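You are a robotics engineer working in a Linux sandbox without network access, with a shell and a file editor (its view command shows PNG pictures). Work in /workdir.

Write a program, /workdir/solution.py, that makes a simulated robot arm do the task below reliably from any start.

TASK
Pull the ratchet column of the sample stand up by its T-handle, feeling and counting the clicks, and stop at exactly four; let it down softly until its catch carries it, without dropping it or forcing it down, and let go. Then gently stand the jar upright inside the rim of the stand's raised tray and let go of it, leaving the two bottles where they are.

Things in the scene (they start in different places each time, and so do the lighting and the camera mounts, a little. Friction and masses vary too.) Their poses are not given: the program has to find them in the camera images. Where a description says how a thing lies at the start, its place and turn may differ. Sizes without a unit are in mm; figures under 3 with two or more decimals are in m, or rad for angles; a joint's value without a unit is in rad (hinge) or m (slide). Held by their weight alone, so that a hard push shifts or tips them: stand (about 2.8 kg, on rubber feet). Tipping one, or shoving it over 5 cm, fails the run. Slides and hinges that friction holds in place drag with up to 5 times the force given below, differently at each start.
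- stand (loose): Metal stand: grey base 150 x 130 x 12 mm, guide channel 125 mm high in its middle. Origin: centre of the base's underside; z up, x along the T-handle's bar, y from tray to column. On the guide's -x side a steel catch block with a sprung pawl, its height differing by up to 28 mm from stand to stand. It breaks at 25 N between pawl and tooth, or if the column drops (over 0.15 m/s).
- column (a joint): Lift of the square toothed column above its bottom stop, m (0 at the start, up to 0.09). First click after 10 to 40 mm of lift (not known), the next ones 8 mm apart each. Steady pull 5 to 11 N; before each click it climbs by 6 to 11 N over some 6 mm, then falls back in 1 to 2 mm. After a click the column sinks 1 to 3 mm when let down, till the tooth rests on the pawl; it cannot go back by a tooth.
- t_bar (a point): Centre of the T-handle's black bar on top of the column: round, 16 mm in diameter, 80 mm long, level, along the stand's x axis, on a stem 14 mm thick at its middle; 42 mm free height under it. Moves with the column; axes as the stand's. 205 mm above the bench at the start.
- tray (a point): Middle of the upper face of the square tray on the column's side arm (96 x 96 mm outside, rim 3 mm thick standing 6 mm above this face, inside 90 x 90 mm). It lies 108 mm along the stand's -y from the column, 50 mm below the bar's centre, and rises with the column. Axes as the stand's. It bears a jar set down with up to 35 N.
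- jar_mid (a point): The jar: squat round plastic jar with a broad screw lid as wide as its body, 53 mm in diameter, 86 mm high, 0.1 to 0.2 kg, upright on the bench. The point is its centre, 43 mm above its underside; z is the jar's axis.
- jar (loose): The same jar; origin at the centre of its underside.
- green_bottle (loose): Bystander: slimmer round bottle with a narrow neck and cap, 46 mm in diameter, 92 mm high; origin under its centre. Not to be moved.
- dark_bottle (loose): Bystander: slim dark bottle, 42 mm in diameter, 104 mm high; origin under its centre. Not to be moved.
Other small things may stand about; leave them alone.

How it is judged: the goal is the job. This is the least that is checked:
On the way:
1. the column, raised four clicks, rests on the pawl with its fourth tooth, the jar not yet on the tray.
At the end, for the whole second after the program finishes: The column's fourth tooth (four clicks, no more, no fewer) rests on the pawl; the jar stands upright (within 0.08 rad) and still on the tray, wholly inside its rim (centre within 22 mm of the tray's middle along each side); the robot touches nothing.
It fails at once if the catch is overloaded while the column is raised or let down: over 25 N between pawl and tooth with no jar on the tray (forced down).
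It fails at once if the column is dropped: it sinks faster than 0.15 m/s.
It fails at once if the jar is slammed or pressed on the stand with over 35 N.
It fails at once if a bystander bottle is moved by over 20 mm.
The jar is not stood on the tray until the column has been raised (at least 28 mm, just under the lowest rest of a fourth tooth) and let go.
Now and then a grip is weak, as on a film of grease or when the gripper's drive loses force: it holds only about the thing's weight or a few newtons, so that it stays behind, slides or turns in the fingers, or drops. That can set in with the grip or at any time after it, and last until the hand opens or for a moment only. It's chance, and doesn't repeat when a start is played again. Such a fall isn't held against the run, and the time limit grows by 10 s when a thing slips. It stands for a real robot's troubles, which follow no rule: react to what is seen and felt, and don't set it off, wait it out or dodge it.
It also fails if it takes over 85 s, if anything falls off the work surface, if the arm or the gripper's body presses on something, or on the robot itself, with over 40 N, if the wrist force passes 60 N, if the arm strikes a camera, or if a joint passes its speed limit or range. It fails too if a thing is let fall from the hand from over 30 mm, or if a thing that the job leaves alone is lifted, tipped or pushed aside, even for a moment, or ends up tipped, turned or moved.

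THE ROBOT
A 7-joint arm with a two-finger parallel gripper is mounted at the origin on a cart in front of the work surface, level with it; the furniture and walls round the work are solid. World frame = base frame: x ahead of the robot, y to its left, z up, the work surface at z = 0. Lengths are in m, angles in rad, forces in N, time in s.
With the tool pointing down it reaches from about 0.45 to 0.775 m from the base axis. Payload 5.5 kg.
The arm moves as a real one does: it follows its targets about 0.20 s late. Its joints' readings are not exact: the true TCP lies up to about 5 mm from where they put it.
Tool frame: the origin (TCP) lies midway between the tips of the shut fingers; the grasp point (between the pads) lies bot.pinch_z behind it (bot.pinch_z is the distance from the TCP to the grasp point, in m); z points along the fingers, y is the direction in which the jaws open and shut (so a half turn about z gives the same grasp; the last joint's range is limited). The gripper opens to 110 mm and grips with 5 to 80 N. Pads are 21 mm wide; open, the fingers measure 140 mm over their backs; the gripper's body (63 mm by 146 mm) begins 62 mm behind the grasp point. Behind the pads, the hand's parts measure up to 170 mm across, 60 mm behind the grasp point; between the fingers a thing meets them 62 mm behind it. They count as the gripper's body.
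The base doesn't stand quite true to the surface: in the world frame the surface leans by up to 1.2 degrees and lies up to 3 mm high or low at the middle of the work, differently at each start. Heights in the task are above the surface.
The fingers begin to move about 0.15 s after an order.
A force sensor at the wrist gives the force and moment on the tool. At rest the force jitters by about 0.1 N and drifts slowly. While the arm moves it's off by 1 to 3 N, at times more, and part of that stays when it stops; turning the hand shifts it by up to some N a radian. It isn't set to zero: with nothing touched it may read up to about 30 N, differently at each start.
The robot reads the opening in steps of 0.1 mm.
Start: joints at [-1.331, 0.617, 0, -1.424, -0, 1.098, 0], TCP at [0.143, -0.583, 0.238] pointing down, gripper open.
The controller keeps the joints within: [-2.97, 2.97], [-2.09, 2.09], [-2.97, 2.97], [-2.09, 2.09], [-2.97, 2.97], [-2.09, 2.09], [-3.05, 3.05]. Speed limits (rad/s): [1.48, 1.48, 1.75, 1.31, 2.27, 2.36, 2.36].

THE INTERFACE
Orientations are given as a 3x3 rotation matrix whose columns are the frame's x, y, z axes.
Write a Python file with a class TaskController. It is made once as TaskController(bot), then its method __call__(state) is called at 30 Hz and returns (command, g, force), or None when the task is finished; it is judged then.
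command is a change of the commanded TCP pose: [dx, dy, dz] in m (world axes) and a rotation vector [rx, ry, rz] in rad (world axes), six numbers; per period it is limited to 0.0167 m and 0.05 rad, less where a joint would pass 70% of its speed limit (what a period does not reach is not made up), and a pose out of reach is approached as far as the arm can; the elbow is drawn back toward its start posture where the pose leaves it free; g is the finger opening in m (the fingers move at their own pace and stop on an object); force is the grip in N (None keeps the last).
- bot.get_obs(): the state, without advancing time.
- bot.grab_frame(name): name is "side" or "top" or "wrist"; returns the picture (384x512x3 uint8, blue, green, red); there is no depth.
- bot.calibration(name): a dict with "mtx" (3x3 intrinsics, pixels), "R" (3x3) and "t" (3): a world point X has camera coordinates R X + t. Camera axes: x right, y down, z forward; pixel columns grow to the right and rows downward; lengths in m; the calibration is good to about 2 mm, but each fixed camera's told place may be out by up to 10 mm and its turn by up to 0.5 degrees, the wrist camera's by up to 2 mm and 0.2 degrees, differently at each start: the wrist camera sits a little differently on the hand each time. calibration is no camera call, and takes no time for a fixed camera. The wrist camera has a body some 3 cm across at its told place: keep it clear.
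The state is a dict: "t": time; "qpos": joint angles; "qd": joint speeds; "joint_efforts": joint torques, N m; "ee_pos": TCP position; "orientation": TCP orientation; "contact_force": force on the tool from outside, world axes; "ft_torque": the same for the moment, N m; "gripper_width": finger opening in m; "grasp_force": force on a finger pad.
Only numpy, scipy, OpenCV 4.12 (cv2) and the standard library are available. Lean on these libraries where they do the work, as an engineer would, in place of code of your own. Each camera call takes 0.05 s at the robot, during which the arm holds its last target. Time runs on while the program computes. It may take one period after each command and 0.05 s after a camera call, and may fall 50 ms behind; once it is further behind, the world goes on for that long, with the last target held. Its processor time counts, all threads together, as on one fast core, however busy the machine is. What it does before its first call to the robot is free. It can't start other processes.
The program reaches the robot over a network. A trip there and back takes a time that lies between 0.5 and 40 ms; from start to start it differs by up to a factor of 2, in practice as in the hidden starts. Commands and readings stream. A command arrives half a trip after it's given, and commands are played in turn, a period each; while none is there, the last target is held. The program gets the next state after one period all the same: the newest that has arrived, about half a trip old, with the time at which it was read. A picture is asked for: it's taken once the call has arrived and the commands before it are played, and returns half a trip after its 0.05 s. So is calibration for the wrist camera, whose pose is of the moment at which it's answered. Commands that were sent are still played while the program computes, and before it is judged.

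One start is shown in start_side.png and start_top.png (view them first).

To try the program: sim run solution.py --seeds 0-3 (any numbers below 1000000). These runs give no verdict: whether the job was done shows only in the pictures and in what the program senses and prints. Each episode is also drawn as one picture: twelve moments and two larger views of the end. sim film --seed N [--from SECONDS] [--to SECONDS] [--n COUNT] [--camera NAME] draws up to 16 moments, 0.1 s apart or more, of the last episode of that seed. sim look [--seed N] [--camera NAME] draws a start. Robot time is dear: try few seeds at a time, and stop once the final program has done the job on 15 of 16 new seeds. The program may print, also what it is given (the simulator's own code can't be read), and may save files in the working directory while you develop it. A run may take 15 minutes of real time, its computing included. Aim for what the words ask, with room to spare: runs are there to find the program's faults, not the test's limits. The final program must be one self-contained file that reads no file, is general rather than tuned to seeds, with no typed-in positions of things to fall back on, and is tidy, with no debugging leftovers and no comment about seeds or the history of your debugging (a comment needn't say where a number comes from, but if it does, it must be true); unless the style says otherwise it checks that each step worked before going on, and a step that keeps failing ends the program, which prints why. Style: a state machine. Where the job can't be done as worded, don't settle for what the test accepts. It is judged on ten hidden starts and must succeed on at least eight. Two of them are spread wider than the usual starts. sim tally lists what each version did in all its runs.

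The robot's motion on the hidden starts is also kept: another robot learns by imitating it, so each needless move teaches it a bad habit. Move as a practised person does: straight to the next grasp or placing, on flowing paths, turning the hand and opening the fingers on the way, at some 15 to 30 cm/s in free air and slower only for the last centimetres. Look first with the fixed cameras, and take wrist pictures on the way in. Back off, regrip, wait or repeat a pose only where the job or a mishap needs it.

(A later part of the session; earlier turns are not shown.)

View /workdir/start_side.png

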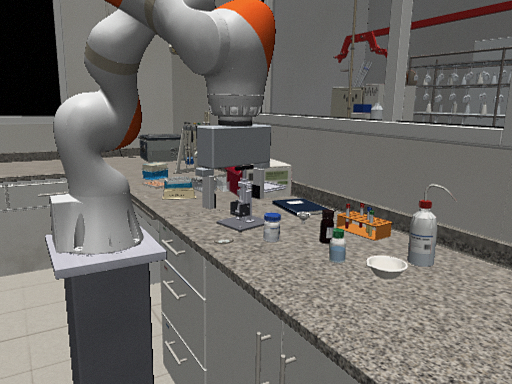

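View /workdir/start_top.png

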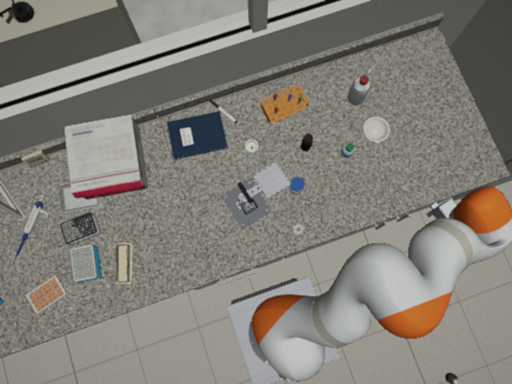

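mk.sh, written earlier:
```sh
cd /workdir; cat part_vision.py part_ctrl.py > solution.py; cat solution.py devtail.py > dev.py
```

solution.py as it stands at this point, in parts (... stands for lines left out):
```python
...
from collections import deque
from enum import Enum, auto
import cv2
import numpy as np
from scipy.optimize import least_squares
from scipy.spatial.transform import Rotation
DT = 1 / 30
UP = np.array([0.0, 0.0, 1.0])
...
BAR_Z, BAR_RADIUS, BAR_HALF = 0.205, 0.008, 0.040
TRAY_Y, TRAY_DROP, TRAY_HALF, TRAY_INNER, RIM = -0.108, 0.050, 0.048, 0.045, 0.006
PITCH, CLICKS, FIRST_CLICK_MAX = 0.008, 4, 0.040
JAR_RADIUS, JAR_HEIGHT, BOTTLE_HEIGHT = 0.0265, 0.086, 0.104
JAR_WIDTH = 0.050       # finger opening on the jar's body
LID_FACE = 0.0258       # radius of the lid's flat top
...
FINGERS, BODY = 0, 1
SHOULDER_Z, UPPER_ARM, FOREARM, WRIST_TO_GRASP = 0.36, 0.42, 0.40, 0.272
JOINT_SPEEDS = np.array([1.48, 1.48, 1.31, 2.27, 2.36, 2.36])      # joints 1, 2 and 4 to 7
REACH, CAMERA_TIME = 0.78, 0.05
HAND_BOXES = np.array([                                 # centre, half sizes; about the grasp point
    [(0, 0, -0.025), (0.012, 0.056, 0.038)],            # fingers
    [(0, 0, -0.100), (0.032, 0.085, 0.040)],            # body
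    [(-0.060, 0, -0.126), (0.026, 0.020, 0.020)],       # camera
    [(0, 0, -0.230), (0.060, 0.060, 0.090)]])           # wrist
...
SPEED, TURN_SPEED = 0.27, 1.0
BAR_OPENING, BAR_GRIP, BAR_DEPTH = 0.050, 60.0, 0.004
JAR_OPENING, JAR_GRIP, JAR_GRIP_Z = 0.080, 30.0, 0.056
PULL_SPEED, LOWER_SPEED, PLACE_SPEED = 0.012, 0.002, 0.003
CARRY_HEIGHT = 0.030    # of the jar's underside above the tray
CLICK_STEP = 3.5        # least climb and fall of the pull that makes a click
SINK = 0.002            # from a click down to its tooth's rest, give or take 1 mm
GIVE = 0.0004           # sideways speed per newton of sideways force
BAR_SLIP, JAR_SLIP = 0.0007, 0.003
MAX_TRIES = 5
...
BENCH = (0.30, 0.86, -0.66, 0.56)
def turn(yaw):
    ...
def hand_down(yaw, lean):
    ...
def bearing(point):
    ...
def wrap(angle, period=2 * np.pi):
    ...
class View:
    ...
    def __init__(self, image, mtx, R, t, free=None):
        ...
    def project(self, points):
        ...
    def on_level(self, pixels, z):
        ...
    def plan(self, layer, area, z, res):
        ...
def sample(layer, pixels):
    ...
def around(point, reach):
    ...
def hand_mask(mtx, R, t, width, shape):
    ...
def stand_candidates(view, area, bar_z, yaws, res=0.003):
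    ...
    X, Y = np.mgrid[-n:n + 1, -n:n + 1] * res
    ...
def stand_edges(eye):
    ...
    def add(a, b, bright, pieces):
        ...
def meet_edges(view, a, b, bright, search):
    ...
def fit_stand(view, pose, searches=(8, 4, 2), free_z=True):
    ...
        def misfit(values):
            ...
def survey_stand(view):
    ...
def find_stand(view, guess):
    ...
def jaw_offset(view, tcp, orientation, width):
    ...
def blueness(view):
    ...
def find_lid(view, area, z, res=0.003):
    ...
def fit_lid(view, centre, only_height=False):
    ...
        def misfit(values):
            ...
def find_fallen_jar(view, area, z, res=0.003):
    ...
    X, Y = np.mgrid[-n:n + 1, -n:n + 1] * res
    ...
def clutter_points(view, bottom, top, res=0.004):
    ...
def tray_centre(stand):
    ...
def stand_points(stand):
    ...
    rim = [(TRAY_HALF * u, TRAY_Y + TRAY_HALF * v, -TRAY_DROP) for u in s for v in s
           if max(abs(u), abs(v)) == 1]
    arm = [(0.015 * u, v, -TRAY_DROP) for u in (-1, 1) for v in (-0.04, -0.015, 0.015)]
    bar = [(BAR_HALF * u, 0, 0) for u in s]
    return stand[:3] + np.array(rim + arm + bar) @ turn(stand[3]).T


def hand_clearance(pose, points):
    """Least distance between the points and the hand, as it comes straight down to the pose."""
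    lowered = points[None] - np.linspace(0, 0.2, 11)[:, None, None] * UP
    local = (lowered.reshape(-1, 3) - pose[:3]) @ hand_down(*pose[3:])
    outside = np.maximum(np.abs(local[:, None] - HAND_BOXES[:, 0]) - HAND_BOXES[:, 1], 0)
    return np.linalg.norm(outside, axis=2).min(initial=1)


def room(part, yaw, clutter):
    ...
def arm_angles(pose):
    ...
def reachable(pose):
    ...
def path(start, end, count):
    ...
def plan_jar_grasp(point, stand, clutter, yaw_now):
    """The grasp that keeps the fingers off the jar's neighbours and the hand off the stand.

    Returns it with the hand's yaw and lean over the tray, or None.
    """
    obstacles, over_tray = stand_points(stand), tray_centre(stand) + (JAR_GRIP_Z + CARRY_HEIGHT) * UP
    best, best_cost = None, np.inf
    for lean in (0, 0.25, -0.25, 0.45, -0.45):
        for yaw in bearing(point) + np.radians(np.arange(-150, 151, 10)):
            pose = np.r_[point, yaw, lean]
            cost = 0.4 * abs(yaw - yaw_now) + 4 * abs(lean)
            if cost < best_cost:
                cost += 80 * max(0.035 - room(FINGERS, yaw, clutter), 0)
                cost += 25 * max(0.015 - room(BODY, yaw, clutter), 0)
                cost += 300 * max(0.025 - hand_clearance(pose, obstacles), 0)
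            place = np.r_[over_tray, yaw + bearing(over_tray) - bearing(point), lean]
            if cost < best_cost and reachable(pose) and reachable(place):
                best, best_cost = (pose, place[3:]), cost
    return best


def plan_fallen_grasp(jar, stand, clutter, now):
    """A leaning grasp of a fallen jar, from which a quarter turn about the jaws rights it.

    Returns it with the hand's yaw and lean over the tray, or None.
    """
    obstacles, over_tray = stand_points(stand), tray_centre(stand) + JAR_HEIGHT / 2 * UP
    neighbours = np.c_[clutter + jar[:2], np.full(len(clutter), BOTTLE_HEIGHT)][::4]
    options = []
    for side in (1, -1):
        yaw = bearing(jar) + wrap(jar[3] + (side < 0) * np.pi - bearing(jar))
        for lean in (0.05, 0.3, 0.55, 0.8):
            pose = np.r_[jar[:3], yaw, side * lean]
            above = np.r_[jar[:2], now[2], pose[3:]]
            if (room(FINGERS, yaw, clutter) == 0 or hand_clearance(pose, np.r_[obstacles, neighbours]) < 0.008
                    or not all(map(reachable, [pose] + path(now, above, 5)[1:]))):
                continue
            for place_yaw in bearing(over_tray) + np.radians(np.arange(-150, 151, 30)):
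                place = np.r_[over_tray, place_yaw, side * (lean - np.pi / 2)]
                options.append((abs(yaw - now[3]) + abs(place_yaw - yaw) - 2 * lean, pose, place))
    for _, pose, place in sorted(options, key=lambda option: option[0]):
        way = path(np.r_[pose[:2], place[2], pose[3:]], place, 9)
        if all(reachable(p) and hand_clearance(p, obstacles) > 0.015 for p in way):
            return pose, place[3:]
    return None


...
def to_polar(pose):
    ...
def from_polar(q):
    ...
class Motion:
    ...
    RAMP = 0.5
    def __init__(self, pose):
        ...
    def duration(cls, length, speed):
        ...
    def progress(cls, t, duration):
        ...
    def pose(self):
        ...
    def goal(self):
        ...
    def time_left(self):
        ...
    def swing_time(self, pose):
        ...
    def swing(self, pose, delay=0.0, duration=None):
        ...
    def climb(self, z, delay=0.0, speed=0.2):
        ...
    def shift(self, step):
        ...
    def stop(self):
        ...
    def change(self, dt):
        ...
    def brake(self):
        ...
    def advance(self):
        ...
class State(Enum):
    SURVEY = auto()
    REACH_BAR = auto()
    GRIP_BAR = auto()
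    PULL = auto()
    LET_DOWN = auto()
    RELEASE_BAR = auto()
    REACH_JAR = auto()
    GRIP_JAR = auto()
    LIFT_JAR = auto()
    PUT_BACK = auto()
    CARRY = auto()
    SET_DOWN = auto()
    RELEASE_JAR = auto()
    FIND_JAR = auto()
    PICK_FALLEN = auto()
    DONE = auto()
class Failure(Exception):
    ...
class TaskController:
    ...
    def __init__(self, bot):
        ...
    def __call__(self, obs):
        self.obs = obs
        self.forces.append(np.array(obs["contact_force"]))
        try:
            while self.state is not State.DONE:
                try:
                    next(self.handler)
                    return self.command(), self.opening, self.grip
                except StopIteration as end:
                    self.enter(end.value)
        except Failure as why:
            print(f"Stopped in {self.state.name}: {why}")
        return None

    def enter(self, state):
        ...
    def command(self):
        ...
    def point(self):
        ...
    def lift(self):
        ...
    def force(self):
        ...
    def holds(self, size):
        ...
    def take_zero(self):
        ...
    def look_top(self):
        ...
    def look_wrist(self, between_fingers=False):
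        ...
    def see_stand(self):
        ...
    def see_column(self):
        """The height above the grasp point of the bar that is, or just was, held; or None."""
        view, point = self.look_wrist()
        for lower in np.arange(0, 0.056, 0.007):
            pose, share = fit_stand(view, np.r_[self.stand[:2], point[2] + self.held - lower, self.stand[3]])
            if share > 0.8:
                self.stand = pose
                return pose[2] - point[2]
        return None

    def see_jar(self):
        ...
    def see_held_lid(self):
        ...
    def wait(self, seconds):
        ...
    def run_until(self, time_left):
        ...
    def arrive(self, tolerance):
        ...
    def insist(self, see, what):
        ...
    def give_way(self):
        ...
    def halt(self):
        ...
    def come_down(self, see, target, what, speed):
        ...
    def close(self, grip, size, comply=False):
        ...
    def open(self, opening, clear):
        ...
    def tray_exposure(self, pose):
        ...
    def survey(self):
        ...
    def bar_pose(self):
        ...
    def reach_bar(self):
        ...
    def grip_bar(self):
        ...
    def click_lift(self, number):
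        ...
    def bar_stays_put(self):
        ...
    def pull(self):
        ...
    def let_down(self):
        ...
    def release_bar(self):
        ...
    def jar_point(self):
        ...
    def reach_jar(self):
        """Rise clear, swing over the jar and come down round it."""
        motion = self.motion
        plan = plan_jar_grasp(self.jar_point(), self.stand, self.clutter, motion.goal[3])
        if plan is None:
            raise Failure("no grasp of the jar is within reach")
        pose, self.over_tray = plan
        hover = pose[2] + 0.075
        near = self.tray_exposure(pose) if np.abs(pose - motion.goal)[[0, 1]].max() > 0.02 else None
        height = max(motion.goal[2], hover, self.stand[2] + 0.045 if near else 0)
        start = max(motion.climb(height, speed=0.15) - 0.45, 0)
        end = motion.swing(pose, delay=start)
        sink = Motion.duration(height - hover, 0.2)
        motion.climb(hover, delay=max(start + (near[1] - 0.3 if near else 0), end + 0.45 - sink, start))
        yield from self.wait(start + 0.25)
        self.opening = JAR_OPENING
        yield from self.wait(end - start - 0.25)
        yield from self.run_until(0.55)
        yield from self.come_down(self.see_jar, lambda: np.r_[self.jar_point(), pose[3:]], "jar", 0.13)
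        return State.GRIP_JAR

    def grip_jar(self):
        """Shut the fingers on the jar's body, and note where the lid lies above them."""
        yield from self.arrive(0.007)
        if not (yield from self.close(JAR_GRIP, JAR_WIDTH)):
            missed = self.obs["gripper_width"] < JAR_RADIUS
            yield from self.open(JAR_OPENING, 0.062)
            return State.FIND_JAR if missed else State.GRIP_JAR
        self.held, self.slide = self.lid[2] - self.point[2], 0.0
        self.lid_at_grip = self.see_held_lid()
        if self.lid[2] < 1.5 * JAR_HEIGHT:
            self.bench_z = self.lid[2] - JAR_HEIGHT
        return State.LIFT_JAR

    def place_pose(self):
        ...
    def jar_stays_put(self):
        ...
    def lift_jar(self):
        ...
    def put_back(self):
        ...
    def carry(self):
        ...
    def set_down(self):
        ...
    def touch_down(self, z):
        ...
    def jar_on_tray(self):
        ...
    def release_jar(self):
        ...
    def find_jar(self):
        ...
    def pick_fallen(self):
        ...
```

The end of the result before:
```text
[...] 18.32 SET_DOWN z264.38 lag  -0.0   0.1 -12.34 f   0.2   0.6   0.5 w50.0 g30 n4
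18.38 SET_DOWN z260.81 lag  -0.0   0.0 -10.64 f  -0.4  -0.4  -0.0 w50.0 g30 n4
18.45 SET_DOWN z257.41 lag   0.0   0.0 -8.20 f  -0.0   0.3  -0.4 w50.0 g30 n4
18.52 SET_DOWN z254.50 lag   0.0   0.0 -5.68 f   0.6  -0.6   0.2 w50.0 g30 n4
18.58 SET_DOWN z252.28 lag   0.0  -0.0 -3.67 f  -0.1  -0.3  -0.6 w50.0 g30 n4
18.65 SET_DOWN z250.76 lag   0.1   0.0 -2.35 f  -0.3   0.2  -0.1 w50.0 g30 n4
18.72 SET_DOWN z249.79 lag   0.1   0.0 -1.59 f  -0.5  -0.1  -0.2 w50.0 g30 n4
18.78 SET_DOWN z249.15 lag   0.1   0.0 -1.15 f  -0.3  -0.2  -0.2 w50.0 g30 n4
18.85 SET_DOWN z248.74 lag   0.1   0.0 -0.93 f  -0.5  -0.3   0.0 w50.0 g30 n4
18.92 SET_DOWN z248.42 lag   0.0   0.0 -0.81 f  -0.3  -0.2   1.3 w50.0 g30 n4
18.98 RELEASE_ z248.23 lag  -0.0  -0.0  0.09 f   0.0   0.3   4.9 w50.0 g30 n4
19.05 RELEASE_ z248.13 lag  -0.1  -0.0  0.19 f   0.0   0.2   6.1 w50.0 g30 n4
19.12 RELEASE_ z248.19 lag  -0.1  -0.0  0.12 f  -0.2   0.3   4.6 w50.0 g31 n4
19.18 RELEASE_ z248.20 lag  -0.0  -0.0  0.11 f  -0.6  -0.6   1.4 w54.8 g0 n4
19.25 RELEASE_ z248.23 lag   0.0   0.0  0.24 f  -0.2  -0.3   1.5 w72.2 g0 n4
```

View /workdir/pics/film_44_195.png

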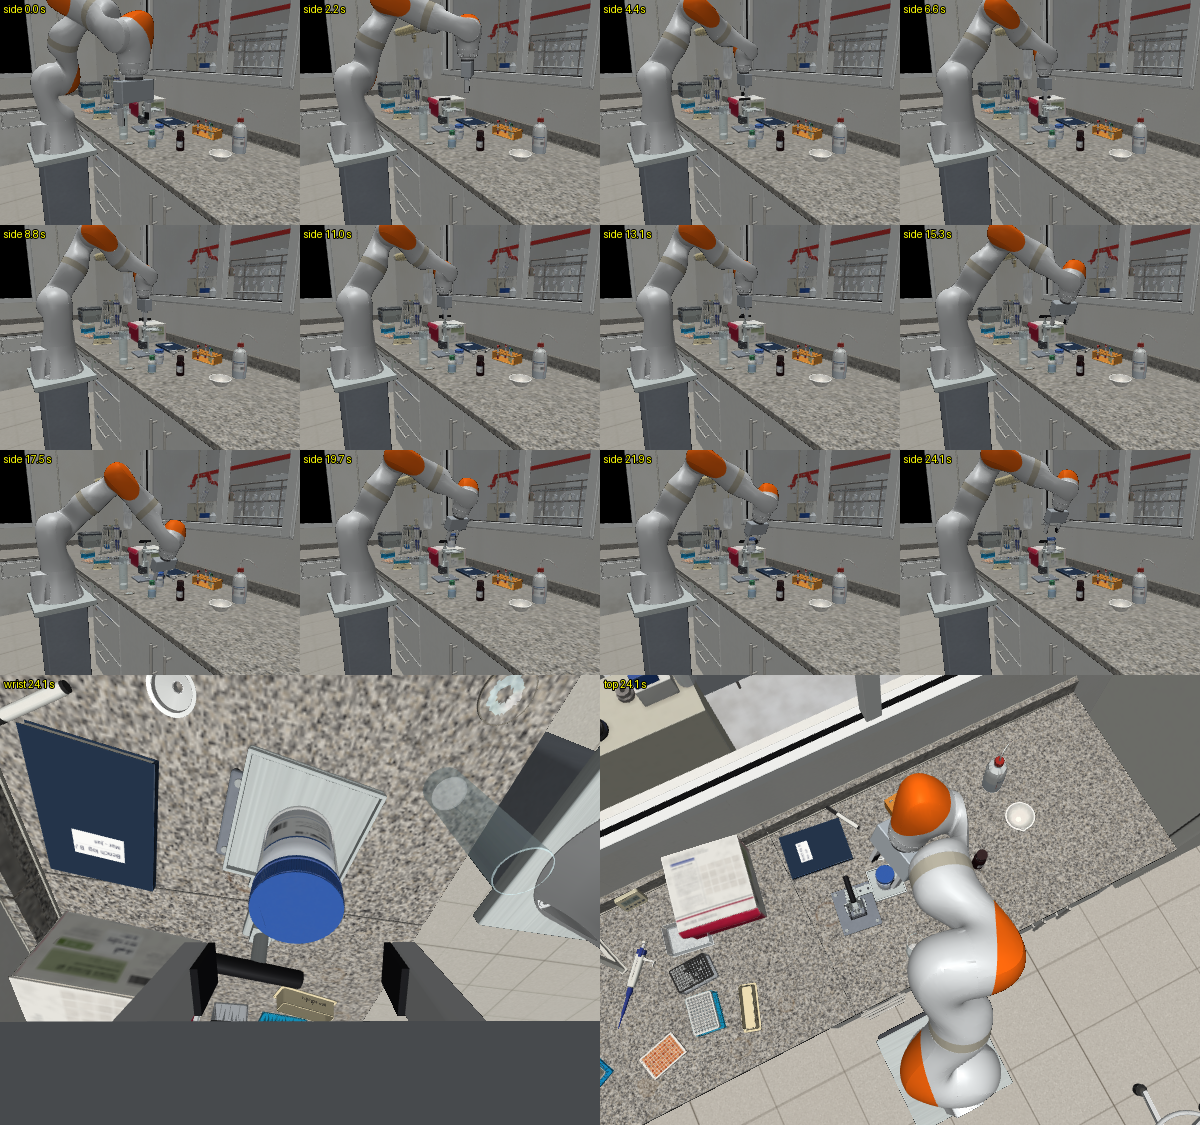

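```bash
cd /workdir; python3 - <<'E'
def rep(a,b):
    global s
    assert s.count(a)==1,(a,s.count(a)); s=s.replace(a,b)
s=open('part_ctrl.py').read()
rep("            if share > 0.8:\n","            if share > 0.7:\n")
rep("def hand_clearance(",'''def neighbour_tops(jar, clutter):
    """Points on top of the clutter, taken to be as high as the taller bottle."""
    return np.c_[clutter + jar[:2], np.full(len(clutter), BOTTLE_HEIGHT)][::4]


def hand_clearance(''')
rep("    neighbours = np.c_[clutter + jar[:2], np.full(len(clutter), BOTTLE_HEIGHT)][::4]\n","    everything = np.r_[obstacles, neighbour_tops(jar, clutter)]\n")
rep("hand_clearance(pose, np.r_[obstacles, neighbours])","hand_clearance(pose, everything)")
rep("            place = np.r_[over_tray, yaw + bearing","            if cost < best_cost and lean != 0:\n                cost += 300 * max(0.008 - hand_clearance(pose, neighbour_tops(point, clutter)), 0)\n            place = np.r_[over_tray, yaw + bearing")
rep("        yield from self.arrive(0.007)","        yield from self.arrive(0.006)")
rep('''                    self.enter(end.value)
''','''                    self.enter(end.value)
            off = 1000 * np.hypot(*(self.lid - tray_centre(self.stand))[:2])
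            print(f"Done: the column rests {1000 * (self.stand[2] - self.bottom_z):.1f} mm up after "
                  f"{self.clicks} clicks; the jar stands {off:.1f} mm from the tray's middle.")
''')
rep("np.abs(pose - motion.goal)[[0, 1]].max() > 0.02","np.hypot(*(pose - motion.goal)[:2]) > 0.02")
open('part_ctrl.py','w').write(s)
E
sh mk.sh; awk 'length>115{print FILENAME": "FNR": "length}' solution.py; python3 -m pyflakes solution.py 2>&1 | head -3; wc -l solution.py; sed -n '1,/# ---- steps/p' solution.py | cut -c1-130 | head -330
```

```bash
cd /workdir; sed -n '330,/# ---- steps/p' solution.py
```

```text
1156 solution.py
"""Raise the sample stand's ratchet column by four clicks, then stand the jar on its tray.

The top camera finds the things roughly, the wrist camera refines them on the way in.
Clicks are felt with the wrist force sensor, and each one is confirmed with a wrist
picture, because a slipping grip lets the force fall just as a click does.
"""
from collections import deque
from enum import Enum, auto

import cv2
import numpy as np
from scipy.optimize import least_squares
from scipy.spatial.transform import Rotation

DT = 1 / 30
UP = np.array([0.0, 0.0, 1.0])

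# The things (m).
BAR_Z, BAR_RADIUS, BAR_HALF = 0.205, 0.008, 0.040
TRAY_Y, TRAY_DROP, TRAY_HALF, TRAY_INNER, RIM = -0.108, 0.050, 0.048, 0.045, 0.006
PITCH, CLICKS, FIRST_CLICK_MAX = 0.008, 4, 0.040
JAR_RADIUS, JAR_HEIGHT, BOTTLE_HEIGHT = 0.0265, 0.086, 0.104
JAR_WIDTH = 0.050       # finger opening on the jar's body
LID_FACE = 0.0258       # radius of the lid's flat top

# The robot (m, s).
FINGERS, BODY = 0, 1
SHOULDER_Z, UPPER_ARM, FOREARM, WRIST_TO_GRASP = 0.36, 0.42, 0.40, 0.272
JOINT_SPEEDS = np.array([1.48, 1.48, 1.31, 2.27, 2.36, 2.36])      # joints 1, 2 and 4 to 7
REACH, CAMERA_TIME = 0.78, 0.05
HAND_BOXES = np.array([                                 # centre, half sizes; about the grasp point
    [(0, 0, -0.025), (0.012, 0.056, 0.038)],            # fingers
    [(0, 0, -0.100), (0.032, 0.085, 0.040)],            # body
    [(-0.060, 0, -0.126), (0.026, 0.020, 0.020)],       # camera
    [(0, 0, -0.230), (0.060, 0.060, 0.090)]])           # wrist

# How the job is done (m, s, N).
SPEED, TURN_SPEED = 0.27, 1.0
BAR_OPENING, BAR_GRIP, BAR_DEPTH = 0.050, 60.0, 0.004
JAR_OPENING, JAR_GRIP, JAR_GRIP_Z = 0.080, 30.0, 0.056
PULL_SPEED, LOWER_SPEED, PLACE_SPEED = 0.012, 0.002, 0.003
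CARRY_HEIGHT = 0.030    # of the jar's underside above the tray
CLICK_STEP = 3.5        # least climb and fall of the pull that makes a click
SINK = 0.002            # from a click down to its tooth's rest, give or take 1 mm
GIVE = 0.0004           # sideways speed per newton of sideways force
BAR_SLIP, JAR_SLIP = 0.0007, 0.003
MAX_TRIES = 5

# The part of the bench that is searched: x from, x to, y from, y to.
BENCH = (0.30, 0.86, -0.66, 0.56)


# ---------------------------------------------------------------- geometry

def turn(yaw):
    """Rotation about the vertical."""
    c, s = np.cos(yaw), np.sin(yaw)
    return np.array([[c, -s, 0], [s, c, 0], [0, 0, 1.0]])


def hand_down(yaw, lean):
    """Tool orientation: jaws along turn(yaw)'s y axis, the hand leaning toward its x axis."""
    c, s = np.cos(lean), np.sin(lean)
    return turn(yaw) @ np.array([[-c, 0, -s], [0, 1.0, 0], [s, 0, -c]])


def bearing(point):
    return np.arctan2(point[1], point[0])


def wrap(angle, period=2 * np.pi):
    return (angle + period / 2) % period - period / 2


class View:
    """A picture with its camera pose and a mask of the pixels that the hand leaves free."""

    def __init__(self, image, mtx, R, t, free=None):
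        self.image = image.astype(np.float32)
        self.grey = self.image.max(axis=2)
        self.mtx, self.R, self.t = mtx, R, t
        self.centre = -R.T @ t
        self.free = np.ones(self.grey.shape, np.float32) if free is None else free

    def project(self, points):
        p = (points @ self.R.T + self.t) @ self.mtx.T
        return p[..., :2] / p[..., 2:]

    def on_level(self, pixels, z):
        """The points at height z that are seen at these pixels."""
        rays = np.c_[pixels, np.ones(len(pixels))] @ np.linalg.inv(self.mtx).T @ self.R
        return self.centre + rays * ((z - self.centre[2]) / rays[:, 2:])

    def plan(self, layer, area, z, res):
        """A layer of the picture redrawn on the level z; rows run along x, columns along y."""
        x0, x1, y0, y1 = area
        to_world = np.array([[0, res, x0], [res, 0, y0], [0, 0, z]])
        H = self.mtx @ (self.R @ to_world + np.outer(self.t, UP))
        size = (int((y1 - y0) / res), int((x1 - x0) / res))
        return cv2.warpPerspective(layer, H, size, flags=cv2.INTER_LINEAR | cv2.WARP_INVERSE_MAP)


def sample(layer, pixels):
    flat = pixels.reshape(-1, pixels.shape[-2], 2).astype(np.float32)
    return cv2.remap(layer, flat, None, cv2.INTER_LINEAR).reshape(pixels.shape[:-1])


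def around(point, reach):
    return (point[0] - reach, point[0] + reach, point[1] - reach, point[1] + reach)


def hand_mask(mtx, R, t, width, shape):
    """1 where the hand does not hide the scene; R, t take tool to camera coordinates.

    With width None the fingers are left out, as for a thing that lies between them.
    """
    free = np.ones(shape, np.float32)
    parts = [[(x, y, -0.0745) for x in (-0.022, 0.06) for y in (-0.09, 0.09)]]
    for side in () if width is None else (-1, 1):
        parts.append([(x, side * (width / 2 + y), z) for x in (-0.012, 0.014)
                      for y in (-0.002, 0.019) for z in (0.0, -0.0745)])
    for corners in parts:
        p = (np.array(corners) @ R.T + t) @ mtx.T
        cv2.fillConvexPoly(free, cv2.convexHull(np.int32(p[:, :2] / p[:, 2:])), 0)
    return free


# ---------------------------------------------------------------- seeing the stand
# A stand pose is (x, y, z of the bar's centre, yaw).

def stand_candidates(view, area, bar_z, yaws, res=0.003):
    """Scores and poses at which a dark bar has a bright, smooth square beside it, the best first."""
    grey = view.plan(view.grey, area, bar_z, res)
    free = view.plan(view.free, area, bar_z, res)
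    level = np.median(grey[free > 0.5])
    dark = np.clip((0.85 * level - grey) / (0.25 * level), 0, 1) * free
    tray = view.plan(view.grey, area, bar_z - TRAY_DROP, res)
    box = (int(0.057 / res),) * 2
    mean = cv2.blur(tray, box)
    spread = np.sqrt(np.maximum(cv2.blur(tray * tray, box) - mean * mean, 0))
    speckle = np.median(spread[free > 0.5])
    smooth = np.clip((mean / level - 0.8) / 0.25, 0, 1) * np.clip(1.5 * (1 - spread / speckle), 0, 1)
    rows, cols = np.indices(grey.shape) * res
    in_reach = np.hypot(area[0] + rows, area[2] + cols) < REACH

    n = int(0.054 / res)
    X, Y = np.mgrid[-n:n + 1, -n:n + 1] * res
    found = []
    for yaw in yaws:
        c, s = np.cos(yaw), np.sin(yaw)
        u, v = np.abs(X * c + Y * s), np.abs(Y * c - X * s)
        core = (u < BAR_HALF) & (v < 0.007)
        halo = (u < 0.052) & (v < 0.022) & ~((u < 0.043) & (v < 0.011))
        bar = cv2.filter2D(dark, -1, np.float32(core / core.sum() - halo / halo.sum()))
        shift = np.float32([[1, 0, TRAY_Y * c / res], [0, 1, -TRAY_Y * s / res]])
        beside = cv2.warpAffine(smooth, shift, smooth.shape[::-1], flags=cv2.WARP_INVERSE_MAP)
        _, score, _, (col, row) = cv2.minMaxLoc(bar * beside * in_reach)
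        found.append((score, area[0] + row * res, area[2] + col * res, yaw))
    distinct = []
    for score, x, y, yaw in sorted(found, reverse=True):
        if score > 0.2 and all(np.hypot(x - p[0], y - p[1]) > 0.03 or abs(wrap(yaw - p[3])) > 0.5
                               for _, p in distinct):
            distinct.append((score, np.array([x, y, bar_z, yaw])))
    return distinct


def stand_edges(eye):
    """Short edges of bar and tray as seen from eye, all in the bar's frame.

    Rows: start, end, and a direction across the edge that leads from dark to bright.
    """
    edges = []

    def add(a, b, bright, pieces):
        marks = np.linspace(a, b, pieces + 1)
        edges.extend((p, q, bright) for p, q in zip(marks[:-1], marks[1:]))

    ex = np.array([1.0, 0, 0])
    toward = np.arctan2(eye[2], eye[1])
    half_angle = np.arccos(BAR_RADIUS / np.hypot(eye[1], eye[2]))
    for side in (-1, 1):
        out = np.array([0, np.cos(toward + side * half_angle), np.sin(toward + side * half_angle)])
        add(BAR_RADIUS * out - 0.035 * ex, BAR_RADIUS * out + 0.035 * ex, out, 4)

    middle = np.array([0, TRAY_Y, -TRAY_DROP])
    for quarter in range(4):
        out, along, _ = turn(quarter * np.pi / 2).T
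        reach = 0.040 * along
        offset = (eye - middle) @ out
        slant = RIM / (eye[2] - middle[2])
        if (TRAY_INNER - offset) * slant > 0.0015:      # the rim's shaded inner wall shows
            foot = middle + TRAY_INNER * out
            add(foot - reach, foot + reach, -out, 4)
            add(foot + RIM * UP - reach, foot + RIM * UP + reach, out, 4)
        else:
            lip = middle + TRAY_HALF * out + RIM * UP
            add(lip - reach, lip + reach, -out, 4)
    return np.array(edges)


def meet_edges(view, a, b, bright, search):
    """Look within search pixels of each edge a-b for the steepest step up toward bright.

    Returns the steps' pixels, the edges' normals, the steps' strengths, and which edges show.
    """
    pa, pb = view.project(a), view.project(b)
    normal = (pb - pa)[:, ::-1] * (1, -1)
    normal /= np.linalg.norm(normal, axis=1, keepdims=True)
    normal *= np.sign(((view.project(a + 0.001 * bright) - pa) * normal).sum(axis=1, keepdims=True))
    steps = np.arange(-search - 1, search + 1.1, 0.5)
    along = pa[:, None] + np.linspace(0, 1, 12)[:, None] * (pb - pa)[:, None]
    pixels = along[:, :, None] + steps[:, None] * normal[:, None, None]
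    profile = sample(view.grey, pixels).mean(axis=1)
    slope = (profile[:, 2:] - profile[:, :-2]) / (profile.mean(axis=1, keepdims=True) + 10)
    peak = slope[:, 1:-1].argmax(axis=1) + 1
    left, top, right = (slope[np.arange(len(peak)), peak + k] for k in (-1, 0, 1))
    nudge = np.clip(0.5 * (right - left) / np.maximum(2 * top - left - right, 1e-6), -1, 1)
    target = (pa + pb) / 2 + (steps[peak + 1] + 0.5 * nudge)[:, None] * normal
    return target, normal, top, sample(view.free, pixels).min(axis=(1, 2)) > 0.99


def fit_stand(view, pose, searches=(8, 4, 2), free_z=True):
    """Fit the outline of bar and tray to the picture; returns the pose and the share of edges met."""
    pose = np.array(pose, float)
    active = [0, 1, 2, 3] if free_z else [0, 1, 3]
    for search in searches:
        R = turn(pose[3])
        edges = stand_edges((view.centre - pose[:3]) @ R)
        a, b, bright = (edges[:, i] @ R.T for i in range(3))
        target, normal, strength, shown = meet_edges(view, a + pose[:3], b + pose[:3], bright, search)
        used = shown & (strength > 0.04)
        if used.sum() < 12:
            return pose, 0.0

        middles = edges[used, :2].mean(axis=1)

        def misfit(values):
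            trial = pose.copy()
            trial[active] = values
            seen = view.project(middles @ turn(trial[3]).T + trial[:3])
            return np.r_[((seen - target[used]) * normal[used]).sum(axis=1), 10 * (trial - pose)]

        fit = least_squares(misfit, pose[active], loss="soft_l1", f_scale=0.4, max_nfev=10,
                            x_scale=np.array([0.001, 0.001, 0.001, 0.02])[active], xtol=1e-4, ftol=1e-3)
        pose[active] = fit.x
    tolerance = max(1.0, 0.001 * view.mtx[0, 0] / np.linalg.norm(view.centre - pose[:3]))
    return pose, (np.abs(fit.fun[:-4]) < tolerance).sum() / shown.sum()


def survey_stand(view):
    """The stand's pose from a picture of the whole bench, or None."""
    best, best_score = None, 1.0
    for score, start in stand_candidates(view, BENCH, BAR_Z, np.radians(np.arange(-180, 180, 8)))[:5]:
        pose, share = fit_stand(view, start, (2, 1), free_z=False)
        if score + share > best_score and np.hypot(*(pose - start)[:2]) < 0.015:
            best, best_score = pose, score + share
    return best


def find_stand(view, guess):
    """The stand's pose from a wrist picture, given a guess that is good to some 3 cm."""
    starts = stand_candidates(view, around(guess, 0.19), guess[2], guess[3] + np.radians([-8, -4, 0, 4, 8]))
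    best, best_share = None, 0.75
    for start in [p for _, p in starts if np.hypot(*(p - guess)[:2]) < 0.05][:1]:
        for along in (0, -0.009, 0.009):
            pose, share = fit_stand(view, start + np.r_[turn(start[3])[:, 0] * along, 0])
            if share > best_share:
                best, best_share = pose, share
            if share > 0.93:
                break
    return best


def jaw_offset(view, tcp, orientation, width):
    """How far along the tool's y axis the camera sees the pads' middle beside the TCP, or None."""
    sides = np.array([-1, 1])[:, None] * orientation[:, 1]
    tips = tcp + sides * width / 2
    reach = 0.005 * orientation[:, 0]
    target, _, strength, _ = meet_edges(view, tips - reach, tips + reach, -sides, 7)
    scale = view.mtx[0, 0] / (view.R @ tcp + view.t)[2]
    across = view.R[:2] @ orientation[:, 1]
    offsets = (target - view.project(tips)) @ across / scale
    return offsets.mean() if strength.min() > 0.15 and np.ptp(offsets) < 0.002 else None


# ---------------------------------------------------------------- seeing the jar

def blueness(view):
    blue, green, red = cv2.split(view.image)
    return (blue - np.maximum(red, 0.5 * (red + green))) / np.median(view.grey[::4, ::4])


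def find_lid(view, area, z, res=0.003):
    """Centre of the blue disc of the lid's size that stands out most at height z, or None."""
    blue = np.clip(view.plan(blueness(view), area, z, res), 0, 0.7)
    n = int(0.042 / res)
    radius = np.hypot(*np.mgrid[-n:n + 1, -n:n + 1]) * res
    core, halo = radius < 0.024, (radius > 0.032) & (radius < 0.042)
    kernel = np.float32(core / core.sum() - halo / halo.sum())
    _, score, _, (col, row) = cv2.minMaxLoc(cv2.filter2D(blue, -1, kernel))
    return np.array([area[0] + row * res, area[2] + col * res, z]) if score > 0.22 else None


def fit_lid(view, centre, only_height=False):
    """Centre of the lid's level upper face, its height told by its size; None if it is not there."""
    blue = blueness(view)
    centre = np.array(centre, float)
    active = [2] if only_height else [0, 1, 2]
    angles = np.linspace(0, 2 * np.pi, 72, endpoint=False)
    spokes = np.c_[np.cos(angles), np.sin(angles), 0 * angles]
    for band in (0.012, 0.006, 0.003):
        radii = np.linspace(LID_FACE - band, LID_FACE + band, 49)
        pixels = view.project(centre + spokes[:, None] * radii[:, None])
        profile = sample(blue, pixels)
        face = max(np.percentile(profile[:, 0], 85), 0.25)
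        inside = np.clip((profile / face - 0.6) / 0.2, 0, 1)            # the lid's side is duller
        inside = np.minimum.accumulate(inside, axis=1)
        reach = radii[0] + (inside.sum(axis=1) - 0.5) * (radii[1] - radii[0])
        rim = view.project(centre + spokes * reach[:, None])
        used = (inside[:, 0] == 1) & (inside[:, -1] == 0) & (sample(view.free, rim[None])[0] > 0.99)
        if used.sum() < (8 if only_height else 24):
            return None
        blur = 0.5 * np.linalg.norm(centre - view.centre) / view.mtx[0, 0]      # half a pixel

        def misfit(values):
            trial = centre.copy()
            trial[active] = values
            return 1000 * (np.linalg.norm(view.on_level(rim[used], trial[2]) - trial, axis=1) + blur - LID_FACE)

        fit = least_squares(misfit, centre[active], loss="soft_l1", f_scale=0.2, x_scale=0.003,
```

```text
        fit = least_squares(misfit, centre[active], loss="soft_l1", f_scale=0.2, x_scale=0.003,
                            max_nfev=20, xtol=1e-5, ftol=1e-3)
        centre[active] = fit.x
    return centre if (np.abs(fit.fun) < (1.5 if only_height else 0.6)).mean() > 0.6 else None


def find_fallen_jar(view, area, z, res=0.003):
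    """A jar on its side, as a blue band at the end of a pale body: (x, y, z, heading of the lid)."""
    blue = np.clip(view.plan(blueness(view) * view.free, area, z, res), 0, 0.4) / 0.4
    grey = view.plan(view.grey * view.free, area, z, res)
    pale = np.clip(grey / np.median(view.grey[view.free > 0]) - 0.9, 0, 0.25) / 0.25 * (1 - blue)
    n = int(0.06 / res)
    X, Y = np.mgrid[-n:n + 1, -n:n + 1] * res
    best, best_score = None, 0.15
    for heading in np.radians(np.arange(-180, 180, 6)):
        c, s = np.cos(heading), np.sin(heading)
        u, v = X * c + Y * s, np.abs(Y * c - X * s)
        band = (np.abs(u - 0.035) < 0.008) & (v < 0.025)
        halo = (np.abs(u - 0.035) < 0.020) & (v < 0.036) & ~band
        body = (np.abs(u + 0.008) < 0.033) & (v < 0.022)
        lid = cv2.filter2D(blue, -1, np.float32(band / band.sum() - halo / halo.sum()))
        score = lid * cv2.filter2D(pale, -1, np.float32(body / body.sum()))
        _, score, _, (col, row) = cv2.minMaxLoc(score)
        if score > best_score:
            best, best_score = np.array([area[0] + row * res, area[2] + col * res, z, heading]), score
    return best


def clutter_points(view, bottom, top, res=0.004):
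    """Places round the jar, given by its axis, where something else than the bench shows."""
    area, z = around(top, 0.16), 0.06
    plan = view.plan(view.image, area, z, res)
    free = cv2.erode(view.plan(view.free, area, z, res), np.ones((5, 5))) > 0.99
    bench = np.median(plan[free], axis=0)
    odd = np.uint8(free & (np.abs(cv2.blur(plan, (4, 4)) - bench).max(axis=2) > 0.25 * bench.max()))
    rows, cols = np.nonzero(cv2.morphologyEx(odd, cv2.MORPH_OPEN, np.ones((3, 3), np.uint8)))
    points = np.c_[area[0] + rows * res, area[2] + cols * res]
    own = view.on_level(view.project(np.linspace(bottom, top, 7)), z)[:, :2]
    apart = np.linalg.norm(points[:, None] - own, axis=2).min(axis=1)
    return points[apart > JAR_RADIUS + 0.010] - top[:2]


# ---------------------------------------------------------------- planning
# A hand pose is (x, y, z of the grasp point, yaw, lean).

def tray_centre(stand):
    return stand[:3] + turn(stand[3]) @ (0, TRAY_Y, -TRAY_DROP)


def stand_points(stand):
    """Points along the tray's rim, its arm and the bar."""
    s = np.linspace(-1, 1, 7)
    rim = [(TRAY_HALF * u, TRAY_Y + TRAY_HALF * v, -TRAY_DROP) for u in s for v in s
           if max(abs(u), abs(v)) == 1]
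    arm = [(0.015 * u, v, -TRAY_DROP) for u in (-1, 1) for v in (-0.04, -0.015, 0.015)]
    bar = [(BAR_HALF * u, 0, 0) for u in s]
    return stand[:3] + np.array(rim + arm + bar) @ turn(stand[3]).T


def neighbour_tops(jar, clutter):
    """Points on top of the clutter, taken to be as high as the taller bottle."""
    return np.c_[clutter + jar[:2], np.full(len(clutter), BOTTLE_HEIGHT)][::4]


def hand_clearance(pose, points):
    """Least distance between the points and the hand, as it comes straight down to the pose."""
    lowered = points[None] - np.linspace(0, 0.2, 11)[:, None, None] * UP
    local = (lowered.reshape(-1, 3) - pose[:3]) @ hand_down(*pose[3:])
    outside = np.maximum(np.abs(local[:, None] - HAND_BOXES[:, 0]) - HAND_BOXES[:, 1], 0)
    return np.linalg.norm(outside, axis=2).min(initial=1)


def room(part, yaw, clutter):
    """Seen from above, the least distance between a part of the hand and the clutter about it."""
    beside = np.maximum(np.abs(clutter @ turn(yaw)[:2, :2]) - HAND_BOXES[part, 1, :2], 0)
    return np.linalg.norm(beside, axis=1).min(initial=1)


def arm_angles(pose):
    """Base, shoulder, elbow and the three wrist angles for a hand pose, with the elbow up."""
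    orientation = hand_down(*pose[3:])
    wrist = pose[:3] - WRIST_TO_GRASP * orientation[:, 2]
    out, up = np.hypot(*wrist[:2]), wrist[2] - SHOULDER_Z
    elbow = np.arccos(np.clip((out**2 + up**2 - UPPER_ARM**2 - FOREARM**2) / (2 * UPPER_ARM * FOREARM), -1, 1))
    shoulder = np.arctan2(out, up) - np.arctan2(FOREARM * np.sin(elbow), UPPER_ARM + FOREARM * np.cos(elbow))
    forearm = Rotation.from_euler("ZY", (bearing(wrist), shoulder + elbow)).as_matrix()
    return np.r_[bearing(wrist), shoulder, elbow, Rotation.from_matrix(forearm.T @ orientation).as_euler("ZYZ")]


def reachable(pose):
    """Whether the arm takes this pose away from joint limits and singularities."""
    _, _, elbow, roll, pitch, spin = arm_angles(pose)
    return (0.3 < elbow < 2.09 and 0.3 < pitch < 2.0 and abs(roll) < 2.6
            and abs(spin) < 2.8 and abs(pose[3] - bearing(pose)) < np.pi)


def path(start, end, count):
    """Poses along a swing."""
    return [from_polar(q) for q in np.linspace(to_polar(start), to_polar(end), count)]


def plan_jar_grasp(point, stand, clutter, yaw_now):
    """The grasp that keeps the fingers off the jar's neighbours and the hand off the stand.

    Returns it with the hand's yaw and lean over the tray, or None.
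    """
    obstacles, over_tray = stand_points(stand), tray_centre(stand) + (JAR_GRIP_Z + CARRY_HEIGHT) * UP
    best, best_cost = None, np.inf
    for lean in (0, 0.25, -0.25, 0.45, -0.45):
        for yaw in bearing(point) + np.radians(np.arange(-150, 151, 10)):
            pose = np.r_[point, yaw, lean]
            cost = 0.4 * abs(yaw - yaw_now) + 4 * abs(lean)
            if cost < best_cost:
                cost += 80 * max(0.035 - room(FINGERS, yaw, clutter), 0)
                cost += 25 * max(0.015 - room(BODY, yaw, clutter), 0)
                cost += 300 * max(0.025 - hand_clearance(pose, obstacles), 0)
            if cost < best_cost and lean != 0:
                cost += 300 * max(0.008 - hand_clearance(pose, neighbour_tops(point, clutter)), 0)
            place = np.r_[over_tray, yaw + bearing(over_tray) - bearing(point), lean]
            if cost < best_cost and reachable(pose) and reachable(place):
                best, best_cost = (pose, place[3:]), cost
    return best


def plan_fallen_grasp(jar, stand, clutter, now):
    """A leaning grasp of a fallen jar, from which a quarter turn about the jaws rights it.

    Returns it with the hand's yaw and lean over the tray, or None.
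    """
    obstacles, over_tray = stand_points(stand), tray_centre(stand) + JAR_HEIGHT / 2 * UP
    everything = np.r_[obstacles, neighbour_tops(jar, clutter)]
    options = []
    for side in (1, -1):
        yaw = bearing(jar) + wrap(jar[3] + (side < 0) * np.pi - bearing(jar))
        for lean in (0.05, 0.3, 0.55, 0.8):
            pose = np.r_[jar[:3], yaw, side * lean]
            above = np.r_[jar[:2], now[2], pose[3:]]
            if (room(FINGERS, yaw, clutter) == 0 or hand_clearance(pose, everything) < 0.008
                    or not all(map(reachable, [pose] + path(now, above, 5)[1:]))):
                continue
            for place_yaw in bearing(over_tray) + np.radians(np.arange(-150, 151, 30)):
                place = np.r_[over_tray, place_yaw, side * (lean - np.pi / 2)]
                options.append((abs(yaw - now[3]) + abs(place_yaw - yaw) - 2 * lean, pose, place))
    for _, pose, place in sorted(options, key=lambda option: option[0]):
        way = path(np.r_[pose[:2], place[2], pose[3:]], place, 9)
        if all(reachable(p) and hand_clearance(p, obstacles) > 0.015 for p in way):
            return pose, place[3:]
    return None


# ---------------------------------------------------------------- moving

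def to_polar(pose):
    return np.r_[np.hypot(pose[0], pose[1]), bearing(pose), pose[2:]]


def from_polar(q):
    return np.r_[q[0] * np.cos(q[1]), q[0] * np.sin(q[1]), q[2:]]


class Motion:
    """The commanded hand pose, as a sum of smooth strokes that may overlap.

    Strokes run in polar coordinates about the base, so that long ones keep within reach.
    """

    RAMP = 0.5

    def __init__(self, pose):
        self.q = to_polar(pose)
        self.strokes = []               # [change, duration, time since its start]
        self.clock = 0.0

    @classmethod
    def duration(cls, length, speed):
        cruise = abs(length) / speed
        return cruise + cls.RAMP if cruise > cls.RAMP else max(2 * np.sqrt(cruise * cls.RAMP), 0.25)

    @classmethod
    def progress(cls, t, duration):
        ramp = min(cls.RAMP, duration / 2)
        t = min(max(t, 0), duration)
        edge = min(t, duration - t)
        done = edge - ramp / 2 if edge > ramp else (edge - ramp / np.pi * np.sin(np.pi * edge / ramp)) / 2
        done /= duration - ramp
        return done if t < duration / 2 else 1 - done

    @property
    def pose(self):
        return from_polar(self.q)

    @property
    def goal(self):
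        return from_polar(self.q + sum(d * (1 - self.progress(t, T)) for d, T, t in self.strokes))

    @property
    def time_left(self):
        return max((T - t for _, T, t in self.strokes), default=0.0)

    def swing_time(self, pose):
        a, b = to_polar(self.goal), to_polar(pose)
        length = np.hypot(b[0] - a[0], (b[1] - a[1]) * (a[0] + b[0]) / 2)
        twist = np.hypot(b[3] - a[3] - b[1] + a[1], 1.5 * (b[4] - a[4]))
        return max(self.duration(length, SPEED), self.duration(twist, TURN_SPEED))

    def swing(self, pose, delay=0.0, duration=None):
        """Add a stroke to the pose that leaves the height alone; returns when it will end."""
        duration = duration or self.swing_time(pose)
        self.strokes.append([(to_polar(pose) - to_polar(self.goal)) * (1, 1, 0, 1, 1), duration, -delay])
        return delay + duration

    def climb(self, z, delay=0.0, speed=0.2):
        """Add a vertical stroke to the height z; returns when it will end."""
        rise = z - self.goal[2]
        duration = self.duration(rise, speed)
        self.strokes.append([np.array([0, 0, rise, 0, 0]), duration, -delay])
        return delay + duration

    def shift(self, step):
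        self.q = to_polar(self.pose + np.r_[step, 0, 0])

    def stop(self):
        self.strokes = []

    def change(self, dt):
        return sum(d * (self.progress(t + dt, T) - self.progress(t, T)) for d, T, t in self.strokes)

    def brake(self):
        """Come to a smooth halt."""
        self.strokes = [[self.change(DT) / DT * 0.25, 0.5, 0.25]] if self.strokes else []

    def advance(self):
        """Go on by one period, or by less where a joint would run too fast."""
        turned = wrap(arm_angles(from_polar(self.q + self.change(DT))) - arm_angles(self.pose))
        dt = DT / max(np.abs(turned / (0.55 * JOINT_SPEEDS * DT)).max(), 1)
        self.q = self.q + self.change(dt)
        self.strokes = [[d, T, t + dt] for d, T, t in self.strokes if t + dt < T]
        self.clock += dt


# ---------------------------------------------------------------- the state machine

class State(Enum):
    SURVEY = auto()
    REACH_BAR = auto()
    GRIP_BAR = auto()
    PULL = auto()
    LET_DOWN = auto()
    RELEASE_BAR = auto()
    REACH_JAR = auto()
    GRIP_JAR = auto()
    LIFT_JAR = auto()
    PUT_BACK = auto()
    CARRY = auto()
    SET_DOWN = auto()
    RELEASE_JAR = auto()
    FIND_JAR = auto()
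    PICK_FALLEN = auto()
    DONE = auto()


class Failure(Exception):
    """The job cannot go on."""


class TaskController:
    """Each state is a generator that yields once per period and returns the next state."""

    def __init__(self, bot):
        self.bot = bot
        self.state = State.SURVEY
        self.handler = self.survey()
        self.tries = {}
        self.obs = self.motion = self.sent = None
        self.forces = deque(maxlen=5)
        self.opening, self.grip = 0.110, None
        self.wrist = None               # the wrist camera's intrinsics and its pose on the hand
        self.jaw_seen = False
        self.stand = None
        self.lid = None                 # centre of the standing jar's upper face
        self.fallen = None              # pose of the jar if it has fallen over
        self.clutter = None
        self.bench_z = 0.0              # height of the bench where the jar stood
        self.over_tray = None           # the hand's yaw and lean for setting the jar down
        self.lid_at_grip = None         # the held lid's height as it looked when gripped
        self.slide = 0.0                # how far the jar has slid down in the fingers since
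        self.bottom_z = None            # height of the bar with the column on its bottom stop
        self.first_click = None         # the column's lift at the first click
        self.clicks = 0
        self.climbed = False            # whether the pull has climbed toward a click
        self.slipped = False
        self.zero = np.zeros(3)         # the force reading with nothing touched
        self.held = None                # the held thing's height above the grasp point

    def __call__(self, obs):
        self.obs = obs
        self.forces.append(np.array(obs["contact_force"]))
        try:
            while self.state is not State.DONE:
                try:
                    next(self.handler)
                    return self.command(), self.opening, self.grip
                except StopIteration as end:
                    self.enter(end.value)
            off = 1000 * np.hypot(*(self.lid - tray_centre(self.stand))[:2])
            print(f"Done: the column rests {1000 * (self.stand[2] - self.bottom_z):.1f} mm up after "
                  f"{self.clicks} clicks; the jar stands {off:.1f} mm from the tray's middle.")
        except Failure as why:
            print(f"Stopped in {self.state.name}: {why}")
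        return None

    def enter(self, state):
        self.tries[state] = self.tries.get(state, 0) + 1
        if self.tries[state] > MAX_TRIES:
            raise Failure(f"{state.name} has been tried {MAX_TRIES} times without success")
        self.state = state
        if state is not State.DONE:
            self.handler = getattr(self, state.name.lower())()

    def command(self):
        self.motion.advance()
        pose = self.motion.pose
        orientation = hand_down(*pose[3:])
        tcp = pose[:3] + self.bot.pinch_z * orientation[:, 2]
        (last_tcp, last_orientation), self.sent = self.sent, (tcp, orientation)
        return np.r_[tcp - last_tcp, Rotation.from_matrix(orientation @ last_orientation.T).as_rotvec()]

    # ---- senses

    @property
    def point(self):
        """Where the grasp point is now."""
        return self.obs["ee_pos"] - self.bot.pinch_z * self.obs["orientation"][:, 2]

    @property
    def lift(self):
        """The lift of the held column above its bottom stop."""
        return self.point[2] + self.held - self.bottom_z

    @property
    def force(self):
        return self.forces[-1] - self.zero

    def holds(self, size):
        """Whether the fingers still stand on a thing of this size, and press on it."""
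        return abs(self.obs["gripper_width"] - size) < 0.005 and self.obs["grasp_force"] > 0.4 * self.grip

    def take_zero(self):
        self.zero = np.mean(self.forces, axis=0)

    def look_top(self):
        calibration = self.bot.calibration("top")
        return View(self.bot.grab_frame("top"), *(calibration[k] for k in ("mtx", "R", "t")))

    def look_wrist(self, between_fingers=False):
        """A wrist picture, and where the grasp point was when it was taken."""
        before = self.bot.get_obs()
        image = self.bot.grab_frame("wrist")
        after = self.bot.get_obs()
        share = np.clip(1 - CAMERA_TIME / max(after["t"] - before["t"], CAMERA_TIME), 0, 1)
        tcp = before["ee_pos"] + share * (after["ee_pos"] - before["ee_pos"])
        turned = Rotation.from_matrix(after["orientation"] @ before["orientation"].T).as_rotvec()
        orientation = Rotation.from_rotvec(share * turned).as_matrix() @ before["orientation"]

        mtx, R_hand, t_hand = self.wrist
        R = R_hand @ orientation.T
        width = before["gripper_width"]
        free = hand_mask(mtx, R_hand, t_hand, None if between_fingers else width, image.shape[:2])
        view = View(image, mtx, R, t_hand - R @ tcp, free)
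        if not self.jaw_seen and abs(after["gripper_width"] - width) < 0.0003:
            offset = jaw_offset(view, tcp, orientation, width)
            if offset is not None:
                self.jaw_seen = True
                self.wrist = mtx, R_hand, t_hand + offset * R_hand[:, 1]
                view = View(image, mtx, R, self.wrist[2] - R @ tcp, free)
        return view, tcp - self.bot.pinch_z * orientation[:, 2]

    def see_stand(self):
        """Update the stand's pose from a wrist picture; False if it was not made out."""
        pose = find_stand(self.look_wrist()[0], self.stand)
        if pose is not None:
            self.stand = pose
        return pose is not None

    def see_column(self):
        """The height above the grasp point of the bar that is, or just was, held; or None."""
        view, point = self.look_wrist()
        for lower in np.arange(0, 0.056, 0.007):
            pose, share = fit_stand(view, np.r_[self.stand[:2], point[2] + self.held - lower, self.stand[3]])
            if share > 0.7:
                self.stand = pose
                return pose[2] - point[2]
        return None

    def see_jar(self):
        """Update the lid's place from a wrist picture; False if it was not made out."""
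        view, _ = self.look_wrist()
        lid = find_lid(view, around(self.lid, 0.08), self.lid[2])
        lid = None if lid is None else fit_lid(view, lid)
        if lid is None or abs(lid[2] - self.lid[2]) > 0.02:
            return False
        self.lid = lid
        return True

    def see_held_lid(self):
        """The height of the held jar's lid above the grasp point, or None."""
        view, point = self.look_wrist(between_fingers=True)
        for lower in (0, 0.015, 0.030):
            lid = fit_lid(view, point + (self.held - lower) * UP, only_height=True)
            if lid is not None:
                return lid[2] - point[2]
        return None

    # ---- steps that the states share
```

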